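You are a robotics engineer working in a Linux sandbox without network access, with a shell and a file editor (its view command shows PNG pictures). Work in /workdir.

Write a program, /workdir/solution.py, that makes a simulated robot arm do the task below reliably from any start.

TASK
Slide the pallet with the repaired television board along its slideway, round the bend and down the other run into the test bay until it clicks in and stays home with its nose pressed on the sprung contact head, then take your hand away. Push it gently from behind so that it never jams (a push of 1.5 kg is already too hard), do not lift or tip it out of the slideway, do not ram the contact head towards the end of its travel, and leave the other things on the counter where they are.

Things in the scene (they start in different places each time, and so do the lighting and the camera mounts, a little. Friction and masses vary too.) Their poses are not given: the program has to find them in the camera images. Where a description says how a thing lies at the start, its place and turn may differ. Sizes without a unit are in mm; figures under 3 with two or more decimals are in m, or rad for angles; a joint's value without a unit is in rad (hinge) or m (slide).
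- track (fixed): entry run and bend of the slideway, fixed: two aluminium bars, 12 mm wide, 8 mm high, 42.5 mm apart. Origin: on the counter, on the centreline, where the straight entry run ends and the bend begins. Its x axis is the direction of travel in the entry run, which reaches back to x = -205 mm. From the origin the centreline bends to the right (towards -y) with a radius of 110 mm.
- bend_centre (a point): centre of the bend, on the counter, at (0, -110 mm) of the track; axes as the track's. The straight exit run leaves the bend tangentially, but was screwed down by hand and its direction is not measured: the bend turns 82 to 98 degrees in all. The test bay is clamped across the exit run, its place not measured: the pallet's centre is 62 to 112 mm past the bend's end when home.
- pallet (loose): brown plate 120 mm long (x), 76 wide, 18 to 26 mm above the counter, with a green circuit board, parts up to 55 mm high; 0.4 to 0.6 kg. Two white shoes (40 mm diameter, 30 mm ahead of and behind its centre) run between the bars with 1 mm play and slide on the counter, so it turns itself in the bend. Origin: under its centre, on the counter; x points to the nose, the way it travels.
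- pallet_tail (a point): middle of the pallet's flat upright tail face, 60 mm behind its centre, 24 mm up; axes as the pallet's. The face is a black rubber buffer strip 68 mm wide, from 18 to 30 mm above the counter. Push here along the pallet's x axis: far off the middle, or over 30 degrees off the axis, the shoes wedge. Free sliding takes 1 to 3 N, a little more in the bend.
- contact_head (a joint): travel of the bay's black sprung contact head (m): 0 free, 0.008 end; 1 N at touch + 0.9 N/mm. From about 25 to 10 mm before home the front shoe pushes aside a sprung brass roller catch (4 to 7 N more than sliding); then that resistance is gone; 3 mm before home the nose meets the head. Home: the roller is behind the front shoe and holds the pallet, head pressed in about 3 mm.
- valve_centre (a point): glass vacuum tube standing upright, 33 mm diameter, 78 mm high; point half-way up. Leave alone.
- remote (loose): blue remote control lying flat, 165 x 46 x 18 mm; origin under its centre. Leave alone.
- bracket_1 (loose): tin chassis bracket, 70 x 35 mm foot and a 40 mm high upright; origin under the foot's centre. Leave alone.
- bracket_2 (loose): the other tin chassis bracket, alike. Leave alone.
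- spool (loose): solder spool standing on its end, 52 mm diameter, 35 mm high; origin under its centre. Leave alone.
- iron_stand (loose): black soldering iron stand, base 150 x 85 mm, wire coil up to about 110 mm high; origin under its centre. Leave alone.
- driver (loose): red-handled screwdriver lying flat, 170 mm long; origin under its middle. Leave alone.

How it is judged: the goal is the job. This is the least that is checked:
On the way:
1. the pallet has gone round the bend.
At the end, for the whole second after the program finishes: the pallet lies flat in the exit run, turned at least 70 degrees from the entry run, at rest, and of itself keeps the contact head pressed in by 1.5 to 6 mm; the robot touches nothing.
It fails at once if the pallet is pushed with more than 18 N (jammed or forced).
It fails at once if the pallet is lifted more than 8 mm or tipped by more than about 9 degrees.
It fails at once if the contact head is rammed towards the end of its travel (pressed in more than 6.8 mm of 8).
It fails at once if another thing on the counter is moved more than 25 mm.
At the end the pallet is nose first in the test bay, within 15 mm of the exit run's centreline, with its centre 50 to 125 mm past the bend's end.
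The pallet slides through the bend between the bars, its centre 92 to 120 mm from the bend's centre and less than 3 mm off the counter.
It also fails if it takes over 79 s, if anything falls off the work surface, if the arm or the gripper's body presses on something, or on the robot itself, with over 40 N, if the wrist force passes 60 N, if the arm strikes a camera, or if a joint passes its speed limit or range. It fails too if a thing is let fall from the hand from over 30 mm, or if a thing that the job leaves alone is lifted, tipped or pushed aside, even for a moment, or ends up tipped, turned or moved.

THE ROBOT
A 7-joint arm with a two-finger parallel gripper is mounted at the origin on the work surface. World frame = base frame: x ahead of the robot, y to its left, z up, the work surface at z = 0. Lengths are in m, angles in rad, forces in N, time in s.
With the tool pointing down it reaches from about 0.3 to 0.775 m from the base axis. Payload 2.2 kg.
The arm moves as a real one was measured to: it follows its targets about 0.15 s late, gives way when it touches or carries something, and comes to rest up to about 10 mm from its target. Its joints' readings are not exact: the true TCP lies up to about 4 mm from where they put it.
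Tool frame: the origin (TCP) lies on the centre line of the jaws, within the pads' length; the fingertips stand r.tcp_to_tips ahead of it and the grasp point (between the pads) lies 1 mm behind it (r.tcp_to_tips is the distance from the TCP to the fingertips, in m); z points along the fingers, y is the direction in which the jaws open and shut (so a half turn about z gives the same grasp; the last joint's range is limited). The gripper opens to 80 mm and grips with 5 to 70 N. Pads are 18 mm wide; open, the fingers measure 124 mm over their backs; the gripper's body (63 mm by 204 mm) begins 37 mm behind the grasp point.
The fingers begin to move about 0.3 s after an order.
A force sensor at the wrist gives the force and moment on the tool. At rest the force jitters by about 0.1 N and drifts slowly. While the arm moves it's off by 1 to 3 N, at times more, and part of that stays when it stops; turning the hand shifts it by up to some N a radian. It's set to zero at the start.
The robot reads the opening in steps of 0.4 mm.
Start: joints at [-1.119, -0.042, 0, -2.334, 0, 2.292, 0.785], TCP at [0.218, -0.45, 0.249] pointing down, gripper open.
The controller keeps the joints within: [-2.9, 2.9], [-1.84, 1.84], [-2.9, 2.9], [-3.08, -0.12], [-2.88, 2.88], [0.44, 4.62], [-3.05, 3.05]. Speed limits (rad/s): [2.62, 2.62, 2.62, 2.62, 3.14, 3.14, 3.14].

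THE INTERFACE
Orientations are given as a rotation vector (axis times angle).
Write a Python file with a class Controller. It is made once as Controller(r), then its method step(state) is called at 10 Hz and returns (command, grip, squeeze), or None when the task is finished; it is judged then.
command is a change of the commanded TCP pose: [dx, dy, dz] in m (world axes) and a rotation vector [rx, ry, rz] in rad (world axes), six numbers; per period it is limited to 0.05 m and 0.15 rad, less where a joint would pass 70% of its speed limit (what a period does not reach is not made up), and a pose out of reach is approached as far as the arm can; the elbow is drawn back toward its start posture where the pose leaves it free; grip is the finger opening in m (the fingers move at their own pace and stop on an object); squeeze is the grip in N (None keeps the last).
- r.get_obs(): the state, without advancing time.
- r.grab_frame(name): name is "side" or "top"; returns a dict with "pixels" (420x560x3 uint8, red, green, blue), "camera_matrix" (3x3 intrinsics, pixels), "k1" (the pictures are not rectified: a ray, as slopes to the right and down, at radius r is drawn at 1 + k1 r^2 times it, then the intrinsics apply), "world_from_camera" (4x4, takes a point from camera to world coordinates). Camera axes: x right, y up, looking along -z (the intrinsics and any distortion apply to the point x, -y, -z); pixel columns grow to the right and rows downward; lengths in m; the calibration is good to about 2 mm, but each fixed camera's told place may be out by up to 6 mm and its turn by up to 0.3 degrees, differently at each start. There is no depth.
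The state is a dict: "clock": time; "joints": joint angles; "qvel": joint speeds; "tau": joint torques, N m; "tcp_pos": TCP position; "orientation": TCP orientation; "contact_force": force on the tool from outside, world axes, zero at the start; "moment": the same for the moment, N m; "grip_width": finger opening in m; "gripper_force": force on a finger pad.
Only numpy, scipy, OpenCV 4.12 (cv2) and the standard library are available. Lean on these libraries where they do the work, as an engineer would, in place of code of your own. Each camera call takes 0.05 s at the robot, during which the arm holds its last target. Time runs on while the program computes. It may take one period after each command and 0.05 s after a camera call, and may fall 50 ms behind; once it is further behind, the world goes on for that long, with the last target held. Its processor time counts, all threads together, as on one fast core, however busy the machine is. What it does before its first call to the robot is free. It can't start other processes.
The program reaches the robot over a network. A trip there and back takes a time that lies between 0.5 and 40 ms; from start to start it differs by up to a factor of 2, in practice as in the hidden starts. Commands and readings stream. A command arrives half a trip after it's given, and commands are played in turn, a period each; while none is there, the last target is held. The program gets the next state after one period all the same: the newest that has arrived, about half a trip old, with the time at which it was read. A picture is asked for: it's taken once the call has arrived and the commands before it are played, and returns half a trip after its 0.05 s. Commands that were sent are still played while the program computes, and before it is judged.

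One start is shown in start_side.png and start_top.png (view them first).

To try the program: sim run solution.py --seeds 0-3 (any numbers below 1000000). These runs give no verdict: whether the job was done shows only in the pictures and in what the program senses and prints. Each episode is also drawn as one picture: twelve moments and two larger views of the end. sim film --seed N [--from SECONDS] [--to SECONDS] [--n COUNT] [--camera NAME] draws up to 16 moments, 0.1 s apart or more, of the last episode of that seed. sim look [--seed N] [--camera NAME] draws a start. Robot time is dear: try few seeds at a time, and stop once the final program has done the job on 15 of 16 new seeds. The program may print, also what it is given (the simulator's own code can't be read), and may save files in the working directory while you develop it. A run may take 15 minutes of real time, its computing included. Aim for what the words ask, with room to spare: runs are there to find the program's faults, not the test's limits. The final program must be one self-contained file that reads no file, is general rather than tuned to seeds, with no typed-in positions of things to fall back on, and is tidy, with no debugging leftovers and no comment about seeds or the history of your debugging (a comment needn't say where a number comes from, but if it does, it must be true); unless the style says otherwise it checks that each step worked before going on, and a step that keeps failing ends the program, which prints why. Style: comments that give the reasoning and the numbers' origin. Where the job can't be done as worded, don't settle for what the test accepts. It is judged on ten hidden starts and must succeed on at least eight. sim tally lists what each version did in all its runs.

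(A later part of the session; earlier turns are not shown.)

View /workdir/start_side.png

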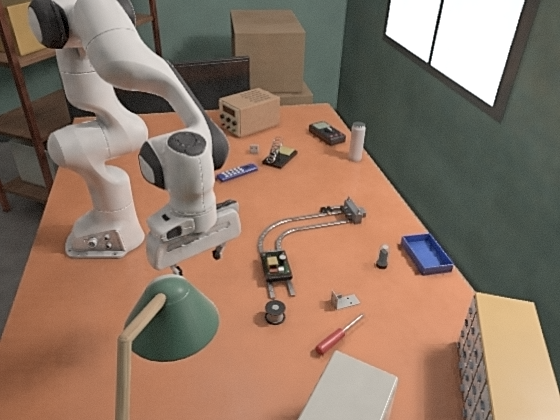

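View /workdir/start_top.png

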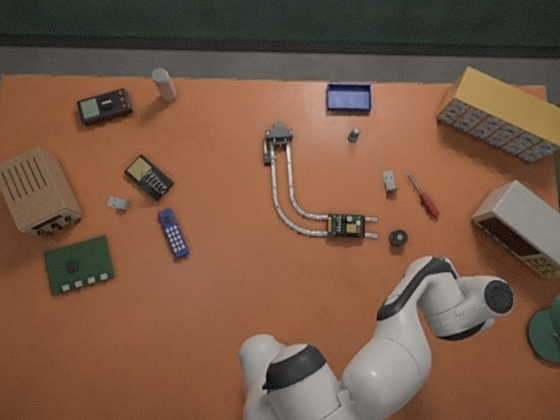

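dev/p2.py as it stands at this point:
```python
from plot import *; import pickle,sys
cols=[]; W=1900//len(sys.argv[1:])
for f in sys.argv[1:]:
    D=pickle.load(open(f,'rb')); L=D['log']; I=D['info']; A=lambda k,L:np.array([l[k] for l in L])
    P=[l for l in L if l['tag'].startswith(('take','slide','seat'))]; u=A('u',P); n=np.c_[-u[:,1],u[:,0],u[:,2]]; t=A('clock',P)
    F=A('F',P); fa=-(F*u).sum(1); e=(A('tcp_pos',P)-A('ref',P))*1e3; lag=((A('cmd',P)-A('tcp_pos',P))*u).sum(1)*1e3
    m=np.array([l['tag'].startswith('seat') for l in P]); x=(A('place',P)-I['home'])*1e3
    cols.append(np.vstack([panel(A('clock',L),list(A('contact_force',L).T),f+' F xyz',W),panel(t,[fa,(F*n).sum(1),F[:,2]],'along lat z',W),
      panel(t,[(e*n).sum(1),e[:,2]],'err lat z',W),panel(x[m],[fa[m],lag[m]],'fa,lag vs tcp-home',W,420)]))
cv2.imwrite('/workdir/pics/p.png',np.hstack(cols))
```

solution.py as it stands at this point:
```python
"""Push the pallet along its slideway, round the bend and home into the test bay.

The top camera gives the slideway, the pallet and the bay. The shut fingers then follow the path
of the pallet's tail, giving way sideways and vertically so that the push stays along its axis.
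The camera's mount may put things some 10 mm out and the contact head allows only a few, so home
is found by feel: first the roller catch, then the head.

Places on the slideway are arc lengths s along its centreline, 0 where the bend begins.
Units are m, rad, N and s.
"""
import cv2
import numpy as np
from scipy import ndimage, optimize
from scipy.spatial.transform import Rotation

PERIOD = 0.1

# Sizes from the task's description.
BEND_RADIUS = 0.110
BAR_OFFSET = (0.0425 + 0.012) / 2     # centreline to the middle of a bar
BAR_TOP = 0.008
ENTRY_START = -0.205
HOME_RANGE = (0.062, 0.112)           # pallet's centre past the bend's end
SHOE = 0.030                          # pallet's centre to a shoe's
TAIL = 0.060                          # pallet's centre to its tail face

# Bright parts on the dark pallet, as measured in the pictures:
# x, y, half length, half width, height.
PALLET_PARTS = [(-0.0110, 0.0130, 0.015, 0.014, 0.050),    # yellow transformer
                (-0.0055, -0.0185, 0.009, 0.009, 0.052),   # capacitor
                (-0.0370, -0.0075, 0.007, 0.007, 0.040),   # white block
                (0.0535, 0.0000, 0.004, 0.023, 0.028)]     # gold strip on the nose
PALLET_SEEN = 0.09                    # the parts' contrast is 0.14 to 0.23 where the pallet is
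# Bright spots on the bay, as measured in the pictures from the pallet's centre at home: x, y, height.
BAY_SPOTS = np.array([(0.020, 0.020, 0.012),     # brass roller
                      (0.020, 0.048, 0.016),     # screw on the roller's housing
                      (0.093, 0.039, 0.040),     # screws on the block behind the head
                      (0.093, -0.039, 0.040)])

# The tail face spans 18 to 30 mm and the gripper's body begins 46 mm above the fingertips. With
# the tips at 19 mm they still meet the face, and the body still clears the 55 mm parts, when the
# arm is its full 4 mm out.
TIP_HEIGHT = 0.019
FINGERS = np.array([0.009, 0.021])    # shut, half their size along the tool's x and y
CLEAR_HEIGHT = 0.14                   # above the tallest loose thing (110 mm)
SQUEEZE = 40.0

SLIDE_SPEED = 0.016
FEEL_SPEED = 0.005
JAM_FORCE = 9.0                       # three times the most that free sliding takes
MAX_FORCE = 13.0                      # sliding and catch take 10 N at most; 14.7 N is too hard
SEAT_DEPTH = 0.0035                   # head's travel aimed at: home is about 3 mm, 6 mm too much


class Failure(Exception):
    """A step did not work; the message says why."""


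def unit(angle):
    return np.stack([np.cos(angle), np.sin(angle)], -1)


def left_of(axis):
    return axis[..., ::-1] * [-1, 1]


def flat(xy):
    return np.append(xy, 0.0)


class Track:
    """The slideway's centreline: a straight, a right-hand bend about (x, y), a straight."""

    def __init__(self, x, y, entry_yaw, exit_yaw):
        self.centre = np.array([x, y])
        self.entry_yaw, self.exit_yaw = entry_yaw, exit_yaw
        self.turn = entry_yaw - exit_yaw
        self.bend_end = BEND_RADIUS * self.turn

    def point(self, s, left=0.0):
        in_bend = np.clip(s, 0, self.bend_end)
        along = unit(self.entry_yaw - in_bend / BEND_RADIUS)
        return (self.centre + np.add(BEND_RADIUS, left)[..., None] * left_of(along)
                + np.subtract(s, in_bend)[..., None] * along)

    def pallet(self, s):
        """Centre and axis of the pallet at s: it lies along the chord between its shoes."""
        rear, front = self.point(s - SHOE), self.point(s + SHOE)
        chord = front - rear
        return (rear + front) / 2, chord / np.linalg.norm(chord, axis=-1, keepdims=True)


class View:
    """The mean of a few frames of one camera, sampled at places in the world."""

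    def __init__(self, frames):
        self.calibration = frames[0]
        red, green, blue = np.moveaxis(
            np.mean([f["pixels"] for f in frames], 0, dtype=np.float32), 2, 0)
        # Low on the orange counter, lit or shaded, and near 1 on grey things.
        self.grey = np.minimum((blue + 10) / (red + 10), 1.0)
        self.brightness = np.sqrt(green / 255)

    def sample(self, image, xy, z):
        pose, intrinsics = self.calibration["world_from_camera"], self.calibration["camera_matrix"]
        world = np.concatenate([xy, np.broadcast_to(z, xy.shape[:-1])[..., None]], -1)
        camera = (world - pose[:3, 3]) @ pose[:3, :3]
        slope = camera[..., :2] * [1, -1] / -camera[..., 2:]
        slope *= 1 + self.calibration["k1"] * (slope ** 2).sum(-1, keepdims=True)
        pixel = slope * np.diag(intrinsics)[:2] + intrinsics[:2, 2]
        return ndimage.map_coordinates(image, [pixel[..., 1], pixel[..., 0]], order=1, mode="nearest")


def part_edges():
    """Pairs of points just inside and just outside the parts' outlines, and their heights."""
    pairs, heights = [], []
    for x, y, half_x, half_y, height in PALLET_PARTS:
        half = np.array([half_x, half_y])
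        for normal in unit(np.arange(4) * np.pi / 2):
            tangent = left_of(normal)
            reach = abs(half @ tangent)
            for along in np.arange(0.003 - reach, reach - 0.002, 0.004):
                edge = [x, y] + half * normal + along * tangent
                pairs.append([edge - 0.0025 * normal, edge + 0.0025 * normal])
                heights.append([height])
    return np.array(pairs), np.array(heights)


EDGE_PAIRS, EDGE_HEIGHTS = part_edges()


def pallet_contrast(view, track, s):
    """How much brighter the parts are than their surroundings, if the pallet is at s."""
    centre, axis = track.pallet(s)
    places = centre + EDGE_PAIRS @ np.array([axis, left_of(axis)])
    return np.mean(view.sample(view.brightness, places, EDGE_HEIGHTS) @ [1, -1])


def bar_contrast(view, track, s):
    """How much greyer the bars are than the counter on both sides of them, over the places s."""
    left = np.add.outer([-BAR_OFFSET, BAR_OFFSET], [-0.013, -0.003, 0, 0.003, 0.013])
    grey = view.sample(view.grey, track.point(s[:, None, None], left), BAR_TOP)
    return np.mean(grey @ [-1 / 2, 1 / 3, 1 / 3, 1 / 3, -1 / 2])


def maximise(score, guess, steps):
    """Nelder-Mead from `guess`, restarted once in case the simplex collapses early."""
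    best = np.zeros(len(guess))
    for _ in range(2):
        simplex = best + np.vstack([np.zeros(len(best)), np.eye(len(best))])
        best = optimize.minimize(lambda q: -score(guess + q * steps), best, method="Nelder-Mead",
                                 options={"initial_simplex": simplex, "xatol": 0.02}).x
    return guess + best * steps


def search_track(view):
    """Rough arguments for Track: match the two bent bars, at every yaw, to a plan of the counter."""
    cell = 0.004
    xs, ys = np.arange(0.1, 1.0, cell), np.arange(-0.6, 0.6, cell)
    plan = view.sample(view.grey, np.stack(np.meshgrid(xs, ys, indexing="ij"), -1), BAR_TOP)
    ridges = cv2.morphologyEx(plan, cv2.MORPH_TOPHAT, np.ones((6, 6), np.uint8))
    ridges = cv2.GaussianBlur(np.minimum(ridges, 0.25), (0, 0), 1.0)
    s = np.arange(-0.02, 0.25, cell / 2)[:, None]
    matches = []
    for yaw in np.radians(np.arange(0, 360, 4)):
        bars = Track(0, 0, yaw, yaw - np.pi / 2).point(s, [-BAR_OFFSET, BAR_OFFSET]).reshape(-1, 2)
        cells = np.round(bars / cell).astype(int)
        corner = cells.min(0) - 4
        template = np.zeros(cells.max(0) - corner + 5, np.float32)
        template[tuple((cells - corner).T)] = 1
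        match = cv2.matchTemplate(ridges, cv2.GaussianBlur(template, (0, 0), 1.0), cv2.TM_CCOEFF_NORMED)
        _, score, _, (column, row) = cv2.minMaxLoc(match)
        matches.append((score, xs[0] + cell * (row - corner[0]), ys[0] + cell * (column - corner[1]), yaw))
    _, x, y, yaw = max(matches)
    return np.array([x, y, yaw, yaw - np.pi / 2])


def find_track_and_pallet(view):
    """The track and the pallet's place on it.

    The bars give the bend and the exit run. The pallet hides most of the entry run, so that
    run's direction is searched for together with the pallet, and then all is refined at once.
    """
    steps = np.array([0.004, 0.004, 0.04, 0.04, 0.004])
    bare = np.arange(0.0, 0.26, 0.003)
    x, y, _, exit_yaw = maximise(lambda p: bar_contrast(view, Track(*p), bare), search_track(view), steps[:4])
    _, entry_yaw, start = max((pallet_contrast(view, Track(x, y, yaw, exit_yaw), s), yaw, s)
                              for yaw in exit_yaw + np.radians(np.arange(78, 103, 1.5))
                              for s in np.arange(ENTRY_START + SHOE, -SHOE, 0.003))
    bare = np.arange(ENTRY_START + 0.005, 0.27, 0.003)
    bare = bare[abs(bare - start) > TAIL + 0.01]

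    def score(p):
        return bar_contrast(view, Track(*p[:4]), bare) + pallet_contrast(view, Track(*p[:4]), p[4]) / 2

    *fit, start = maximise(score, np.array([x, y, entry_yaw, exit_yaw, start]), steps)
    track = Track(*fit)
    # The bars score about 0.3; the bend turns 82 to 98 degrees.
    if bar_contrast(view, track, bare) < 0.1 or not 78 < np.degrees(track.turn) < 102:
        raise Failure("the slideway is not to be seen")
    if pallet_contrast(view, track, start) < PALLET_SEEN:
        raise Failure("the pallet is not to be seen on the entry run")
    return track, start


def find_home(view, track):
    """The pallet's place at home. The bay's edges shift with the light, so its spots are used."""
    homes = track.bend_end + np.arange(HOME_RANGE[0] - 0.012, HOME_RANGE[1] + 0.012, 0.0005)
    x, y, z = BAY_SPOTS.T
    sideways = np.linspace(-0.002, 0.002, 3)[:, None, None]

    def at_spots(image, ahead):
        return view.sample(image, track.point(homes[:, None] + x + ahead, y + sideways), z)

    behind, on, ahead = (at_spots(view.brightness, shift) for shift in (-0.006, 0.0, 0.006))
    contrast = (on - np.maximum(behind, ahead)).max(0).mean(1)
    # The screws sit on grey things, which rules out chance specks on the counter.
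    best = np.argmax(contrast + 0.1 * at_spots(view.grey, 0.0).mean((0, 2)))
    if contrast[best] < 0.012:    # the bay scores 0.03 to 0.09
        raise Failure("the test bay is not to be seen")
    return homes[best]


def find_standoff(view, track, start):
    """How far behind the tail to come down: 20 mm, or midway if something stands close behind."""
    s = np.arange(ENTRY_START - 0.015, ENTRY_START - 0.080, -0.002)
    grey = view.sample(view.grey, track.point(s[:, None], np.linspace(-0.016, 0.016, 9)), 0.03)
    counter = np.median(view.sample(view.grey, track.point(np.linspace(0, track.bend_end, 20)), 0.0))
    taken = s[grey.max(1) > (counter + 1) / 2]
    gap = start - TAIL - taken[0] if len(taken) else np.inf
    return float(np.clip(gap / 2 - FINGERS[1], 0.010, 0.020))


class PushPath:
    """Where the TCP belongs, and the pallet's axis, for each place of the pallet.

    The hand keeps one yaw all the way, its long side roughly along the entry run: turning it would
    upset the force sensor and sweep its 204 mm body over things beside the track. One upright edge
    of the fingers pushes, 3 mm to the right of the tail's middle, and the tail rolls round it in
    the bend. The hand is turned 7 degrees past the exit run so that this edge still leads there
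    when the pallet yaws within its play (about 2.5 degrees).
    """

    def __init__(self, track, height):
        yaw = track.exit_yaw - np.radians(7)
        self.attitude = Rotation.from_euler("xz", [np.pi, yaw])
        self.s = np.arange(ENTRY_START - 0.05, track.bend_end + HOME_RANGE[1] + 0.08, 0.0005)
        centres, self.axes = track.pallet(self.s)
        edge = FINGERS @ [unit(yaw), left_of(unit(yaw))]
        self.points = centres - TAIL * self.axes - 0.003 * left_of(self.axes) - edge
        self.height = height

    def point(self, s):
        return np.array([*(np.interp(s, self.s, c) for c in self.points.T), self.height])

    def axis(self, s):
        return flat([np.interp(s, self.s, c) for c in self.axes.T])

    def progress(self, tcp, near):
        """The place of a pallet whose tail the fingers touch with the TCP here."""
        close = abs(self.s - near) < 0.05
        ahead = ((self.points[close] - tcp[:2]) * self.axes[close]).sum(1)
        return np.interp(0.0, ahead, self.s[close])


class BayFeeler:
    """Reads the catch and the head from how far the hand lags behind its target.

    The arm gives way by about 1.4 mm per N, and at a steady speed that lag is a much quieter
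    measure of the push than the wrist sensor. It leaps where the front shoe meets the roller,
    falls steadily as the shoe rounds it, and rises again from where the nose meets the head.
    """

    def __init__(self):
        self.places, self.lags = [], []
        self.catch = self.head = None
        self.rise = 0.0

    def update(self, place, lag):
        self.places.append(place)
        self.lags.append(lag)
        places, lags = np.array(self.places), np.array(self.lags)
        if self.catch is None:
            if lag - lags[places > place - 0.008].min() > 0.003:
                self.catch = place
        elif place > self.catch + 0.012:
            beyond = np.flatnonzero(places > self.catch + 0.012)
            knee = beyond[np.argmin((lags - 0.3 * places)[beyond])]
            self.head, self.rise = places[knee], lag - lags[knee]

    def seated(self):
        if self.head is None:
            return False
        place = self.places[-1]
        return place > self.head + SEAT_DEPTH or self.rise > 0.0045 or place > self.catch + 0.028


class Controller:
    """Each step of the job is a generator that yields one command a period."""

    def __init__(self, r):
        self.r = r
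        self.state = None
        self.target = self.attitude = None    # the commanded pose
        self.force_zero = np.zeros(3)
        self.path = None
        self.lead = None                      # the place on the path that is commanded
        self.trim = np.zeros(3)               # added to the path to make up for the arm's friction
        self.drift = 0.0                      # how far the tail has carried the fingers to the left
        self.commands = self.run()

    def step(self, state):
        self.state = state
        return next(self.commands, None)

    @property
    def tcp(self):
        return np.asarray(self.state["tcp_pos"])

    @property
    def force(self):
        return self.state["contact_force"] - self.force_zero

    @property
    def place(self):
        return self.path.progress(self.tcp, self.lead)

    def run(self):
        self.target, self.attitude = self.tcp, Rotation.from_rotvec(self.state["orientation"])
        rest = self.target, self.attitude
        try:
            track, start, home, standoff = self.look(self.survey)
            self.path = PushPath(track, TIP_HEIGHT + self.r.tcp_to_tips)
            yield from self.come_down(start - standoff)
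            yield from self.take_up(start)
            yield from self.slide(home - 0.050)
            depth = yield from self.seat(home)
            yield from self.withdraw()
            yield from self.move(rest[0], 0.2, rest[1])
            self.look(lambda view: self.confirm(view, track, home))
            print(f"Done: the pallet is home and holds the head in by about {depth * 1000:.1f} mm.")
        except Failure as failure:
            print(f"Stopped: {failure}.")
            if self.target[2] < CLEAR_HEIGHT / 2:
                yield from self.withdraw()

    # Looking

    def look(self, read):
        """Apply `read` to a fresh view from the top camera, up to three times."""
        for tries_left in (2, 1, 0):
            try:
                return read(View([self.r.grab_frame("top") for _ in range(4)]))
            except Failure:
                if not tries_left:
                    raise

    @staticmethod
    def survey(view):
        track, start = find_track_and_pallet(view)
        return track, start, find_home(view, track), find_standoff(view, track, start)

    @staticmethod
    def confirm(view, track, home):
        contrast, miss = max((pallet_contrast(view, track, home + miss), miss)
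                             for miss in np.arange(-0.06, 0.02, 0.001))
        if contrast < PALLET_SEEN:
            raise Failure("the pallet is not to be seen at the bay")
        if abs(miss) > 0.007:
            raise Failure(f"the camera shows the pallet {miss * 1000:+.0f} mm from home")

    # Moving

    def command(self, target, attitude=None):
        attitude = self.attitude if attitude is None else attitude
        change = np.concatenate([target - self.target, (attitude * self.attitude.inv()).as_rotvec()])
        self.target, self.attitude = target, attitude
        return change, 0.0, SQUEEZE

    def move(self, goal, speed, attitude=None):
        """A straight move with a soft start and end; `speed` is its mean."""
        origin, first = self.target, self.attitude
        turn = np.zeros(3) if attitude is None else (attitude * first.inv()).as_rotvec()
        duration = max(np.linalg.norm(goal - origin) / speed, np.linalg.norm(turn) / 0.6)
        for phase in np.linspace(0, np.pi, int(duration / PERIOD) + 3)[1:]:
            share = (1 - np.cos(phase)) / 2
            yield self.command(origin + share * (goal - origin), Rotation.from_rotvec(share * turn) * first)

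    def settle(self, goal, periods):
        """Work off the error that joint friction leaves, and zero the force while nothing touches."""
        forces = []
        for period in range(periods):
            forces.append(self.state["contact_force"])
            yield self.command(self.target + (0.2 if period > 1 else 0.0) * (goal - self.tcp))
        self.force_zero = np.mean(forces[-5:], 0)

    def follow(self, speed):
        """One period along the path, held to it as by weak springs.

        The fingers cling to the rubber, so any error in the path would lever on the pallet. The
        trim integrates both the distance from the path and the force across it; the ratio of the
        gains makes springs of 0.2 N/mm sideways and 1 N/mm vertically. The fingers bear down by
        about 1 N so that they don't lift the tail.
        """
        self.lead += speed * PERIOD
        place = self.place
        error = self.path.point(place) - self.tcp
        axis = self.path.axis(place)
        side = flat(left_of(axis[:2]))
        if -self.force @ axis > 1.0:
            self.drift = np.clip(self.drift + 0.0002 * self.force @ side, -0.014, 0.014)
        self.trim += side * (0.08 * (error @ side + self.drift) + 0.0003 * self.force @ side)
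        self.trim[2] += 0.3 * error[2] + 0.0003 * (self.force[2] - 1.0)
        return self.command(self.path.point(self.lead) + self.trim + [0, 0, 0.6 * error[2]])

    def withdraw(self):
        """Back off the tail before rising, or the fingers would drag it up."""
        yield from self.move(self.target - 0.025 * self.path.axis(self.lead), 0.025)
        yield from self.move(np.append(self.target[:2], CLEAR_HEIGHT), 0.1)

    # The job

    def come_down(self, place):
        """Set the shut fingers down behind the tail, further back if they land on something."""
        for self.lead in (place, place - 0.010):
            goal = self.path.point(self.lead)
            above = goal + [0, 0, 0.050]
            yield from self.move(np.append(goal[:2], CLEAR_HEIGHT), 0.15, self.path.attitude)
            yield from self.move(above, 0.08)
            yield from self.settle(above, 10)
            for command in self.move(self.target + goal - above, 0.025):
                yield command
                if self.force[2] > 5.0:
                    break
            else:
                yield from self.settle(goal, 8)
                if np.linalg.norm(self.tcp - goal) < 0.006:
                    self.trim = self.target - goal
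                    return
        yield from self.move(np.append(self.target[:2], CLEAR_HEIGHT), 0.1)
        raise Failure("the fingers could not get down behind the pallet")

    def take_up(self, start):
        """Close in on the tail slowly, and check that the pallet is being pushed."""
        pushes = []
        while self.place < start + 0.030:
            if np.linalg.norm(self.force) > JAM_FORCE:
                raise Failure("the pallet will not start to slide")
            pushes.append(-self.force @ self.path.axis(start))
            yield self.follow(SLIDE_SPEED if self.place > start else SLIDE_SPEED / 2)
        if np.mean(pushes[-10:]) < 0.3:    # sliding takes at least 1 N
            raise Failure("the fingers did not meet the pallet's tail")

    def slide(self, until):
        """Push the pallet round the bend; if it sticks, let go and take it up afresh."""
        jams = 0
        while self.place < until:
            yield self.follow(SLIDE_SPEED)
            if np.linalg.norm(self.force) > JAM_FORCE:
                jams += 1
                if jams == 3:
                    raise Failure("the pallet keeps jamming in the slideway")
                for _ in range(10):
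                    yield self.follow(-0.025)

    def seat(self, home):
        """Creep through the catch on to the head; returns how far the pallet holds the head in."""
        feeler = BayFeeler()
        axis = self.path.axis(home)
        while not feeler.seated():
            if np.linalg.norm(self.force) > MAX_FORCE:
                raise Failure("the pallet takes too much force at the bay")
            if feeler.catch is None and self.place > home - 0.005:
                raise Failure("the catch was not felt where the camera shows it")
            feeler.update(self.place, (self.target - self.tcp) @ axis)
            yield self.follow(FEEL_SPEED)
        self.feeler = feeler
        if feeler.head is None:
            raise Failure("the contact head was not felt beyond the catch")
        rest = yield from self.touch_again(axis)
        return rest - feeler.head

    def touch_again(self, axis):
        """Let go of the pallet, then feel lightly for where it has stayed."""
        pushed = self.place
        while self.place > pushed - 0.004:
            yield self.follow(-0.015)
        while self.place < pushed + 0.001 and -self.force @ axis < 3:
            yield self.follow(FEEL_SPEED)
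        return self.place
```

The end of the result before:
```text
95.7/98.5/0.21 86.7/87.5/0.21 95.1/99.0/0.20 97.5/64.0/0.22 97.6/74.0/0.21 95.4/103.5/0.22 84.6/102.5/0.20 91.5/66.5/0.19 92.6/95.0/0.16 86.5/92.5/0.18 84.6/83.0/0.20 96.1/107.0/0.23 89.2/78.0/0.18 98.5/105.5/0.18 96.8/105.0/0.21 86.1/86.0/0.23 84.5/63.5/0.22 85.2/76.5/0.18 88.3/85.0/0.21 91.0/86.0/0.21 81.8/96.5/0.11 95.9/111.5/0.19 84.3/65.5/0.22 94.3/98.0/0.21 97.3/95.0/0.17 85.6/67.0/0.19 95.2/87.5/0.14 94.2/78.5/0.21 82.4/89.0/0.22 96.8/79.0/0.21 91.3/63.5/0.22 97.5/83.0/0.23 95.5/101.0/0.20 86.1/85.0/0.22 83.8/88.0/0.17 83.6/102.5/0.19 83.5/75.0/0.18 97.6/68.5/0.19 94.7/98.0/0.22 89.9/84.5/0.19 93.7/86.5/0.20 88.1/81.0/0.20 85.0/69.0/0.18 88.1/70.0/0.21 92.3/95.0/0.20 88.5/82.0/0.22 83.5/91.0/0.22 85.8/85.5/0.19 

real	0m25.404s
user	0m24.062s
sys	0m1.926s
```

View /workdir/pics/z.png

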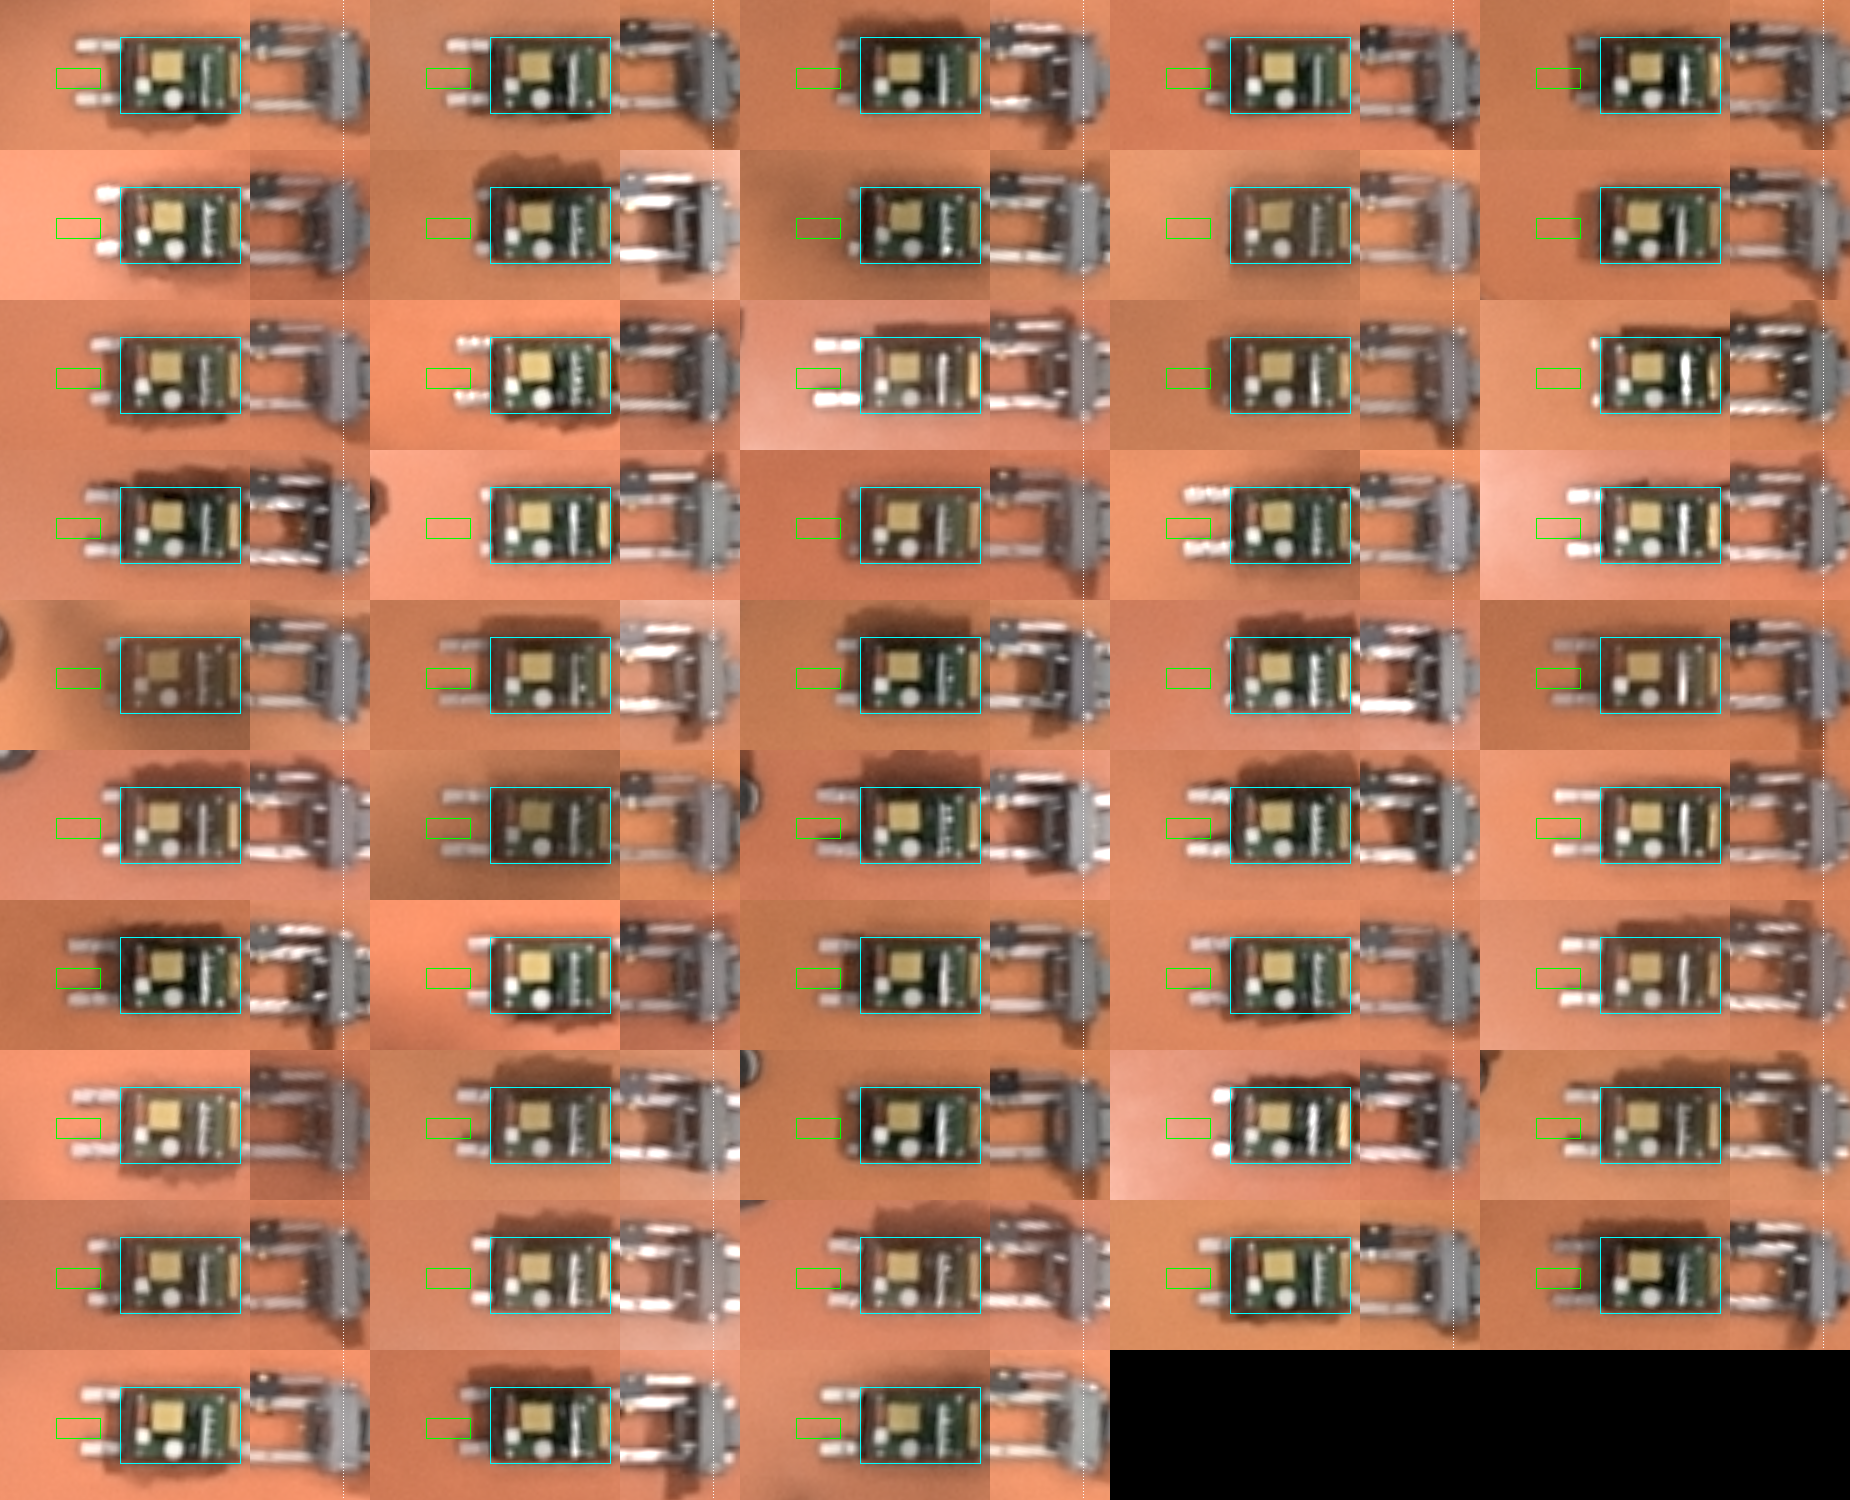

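```bash
cd /workdir; sed -i 's/PALLET_SEEN = 0.09 /PALLET_SEEN = 0.06 /; s/is 0.14 to 0.23/is 0.11 to 0.23/; s/come down: 20 mm/come down: 23 mm/; s/0.010, 0.020))/0.012, 0.023))/' solution.py; mv logs/* old/; cat solution.py dev/tail.py > dev/t.py; sim run dev/t.py --seeds 0-3 | grep -v drawn; cd dev; python3 p2.py ../logs/*.pkl
```

View /workdir/pics/p.png

```text
seed 0: ran (51.8 s, 0.3 s of it while the program computed)
  peaks (forces smoothed over 0.04 s; joint_speed as a share of its limit): {'wrist_N': 7.93, 'joint_speed': 0.15}
  printed:
    Done: the pallet is home and holds the head in by about 2.4 mm.
    seen-home 2.2 contrast 0.18
    log 856
seed 1: ran (57.49 s, 0.36 s of it while the program computed)
  peaks (forces smoothed over 0.04 s; joint_speed as a share of its limit): {'wrist_N': 9.77, 'joint_speed': 0.16}
  printed:
    Done: the pallet is home and holds the head in by about 3.5 mm.
    seen-home 2.2 contrast 0.20
    log 981
seed 2: ran (33.08 s, 0.3 s of it while the program computed)
  peaks (forces smoothed over 0.04 s; joint_speed as a share of its limit): {'wrist_N': 9.77, 'joint_speed': 0.17}
  printed:
    Stopped: the pallet keeps jamming in the slideway.
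    log 996
seed 3: ran (56.78 s, 0.33 s of it while the program computed)
  peaks (forces smoothed over 0.04 s; joint_speed as a share of its limit): {'wrist_N': 8.57, 'joint_speed': 0.16}
  printed:
    Done: the pallet is home and holds the head in by about 3.4 mm.
    seen-home 0.2 contrast 0.21
    log 954
4 run
Traceback (most recent call last):
  File "/workdir/dev/p2.py", line 9, in <module>
    panel(t,[(e*n).sum(1),e[:,2]],'err lat z',W),panel(x[m],[fa[m],lag[m]],'fa,lag vs tcp-home',W,420)]))
                                                 ~~~~~^^^^^^^^^^^^^^^^^^^^^^^^^^^^^^^^^^^^^^^^^^^^^^^^
  File "/workdir/dev/plot.py", line 3, in panel
    im=np.full((H,W,3),255,np.uint8); lo=min(np.nanmin(y) for y in ys); hi=max(np.nanmax(y) for y in ys)+1e-6
                                         ~~~^^^^^^^^^^^^^^^^^^^^^^^^^^
  File "/workdir/dev/plot.py", line 3, in <genexpr>
    im=np.full((H,W,3),255,np.uint8); lo=min(np.nanmin(y) for y in ys); hi=max(np.nanmax(y) for y in ys)+1e-6
                                             ~~~~~~~~~^^^
ValueError: zero-size array to reduction operation fmin which has no identity
```

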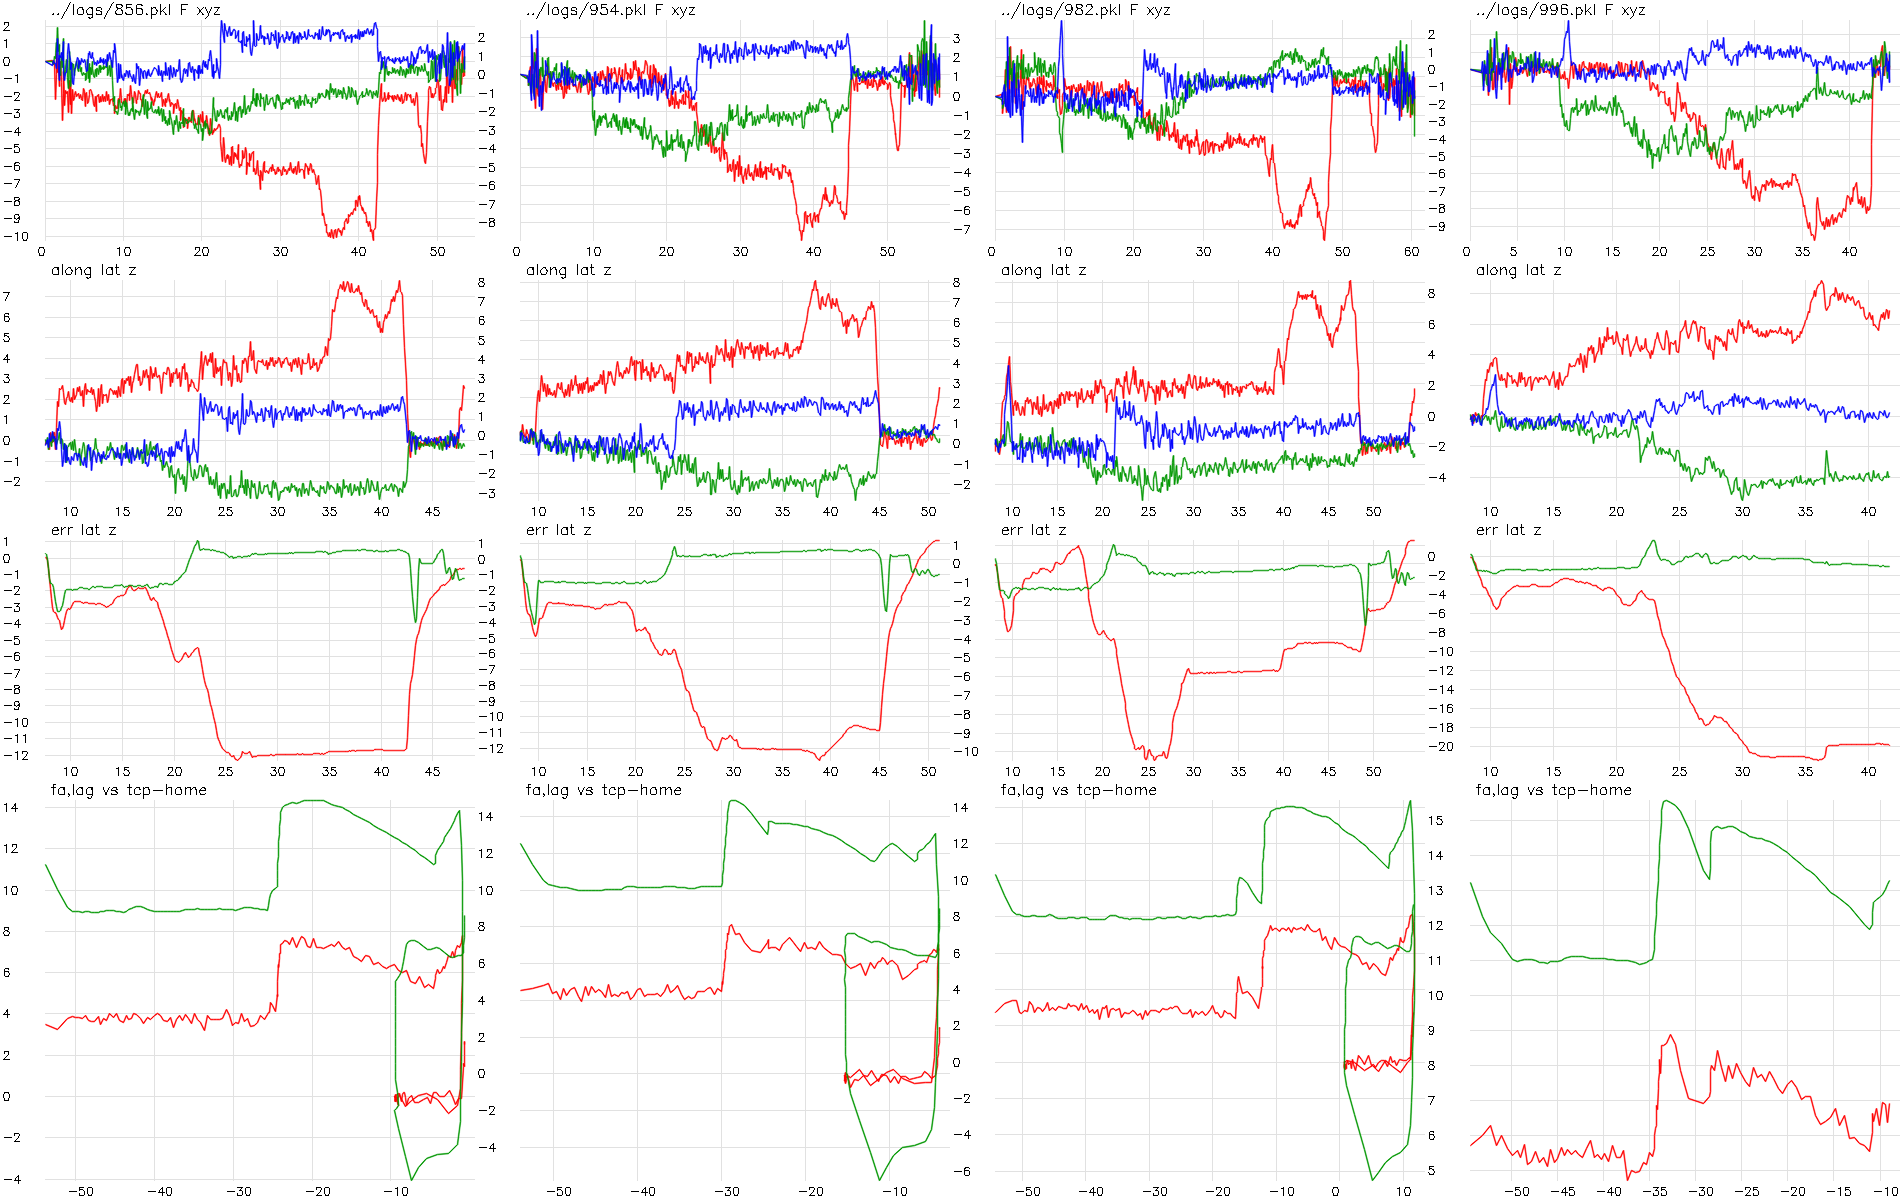

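```bash
cd /workdir/dev; sed -i "s/x=(A('place',P)-I\['home'\])\*1e3/&; m=m if m.any() else ~m/" p2.py; python3 p2.py ../logs/*.pkl; cd ..; sim film --seed 2 --from 18 --to 30 --n 6 --camera top
```

View /workdir/pics/p.png

```text
picture: /workdir/pics/part_1_2.png
```

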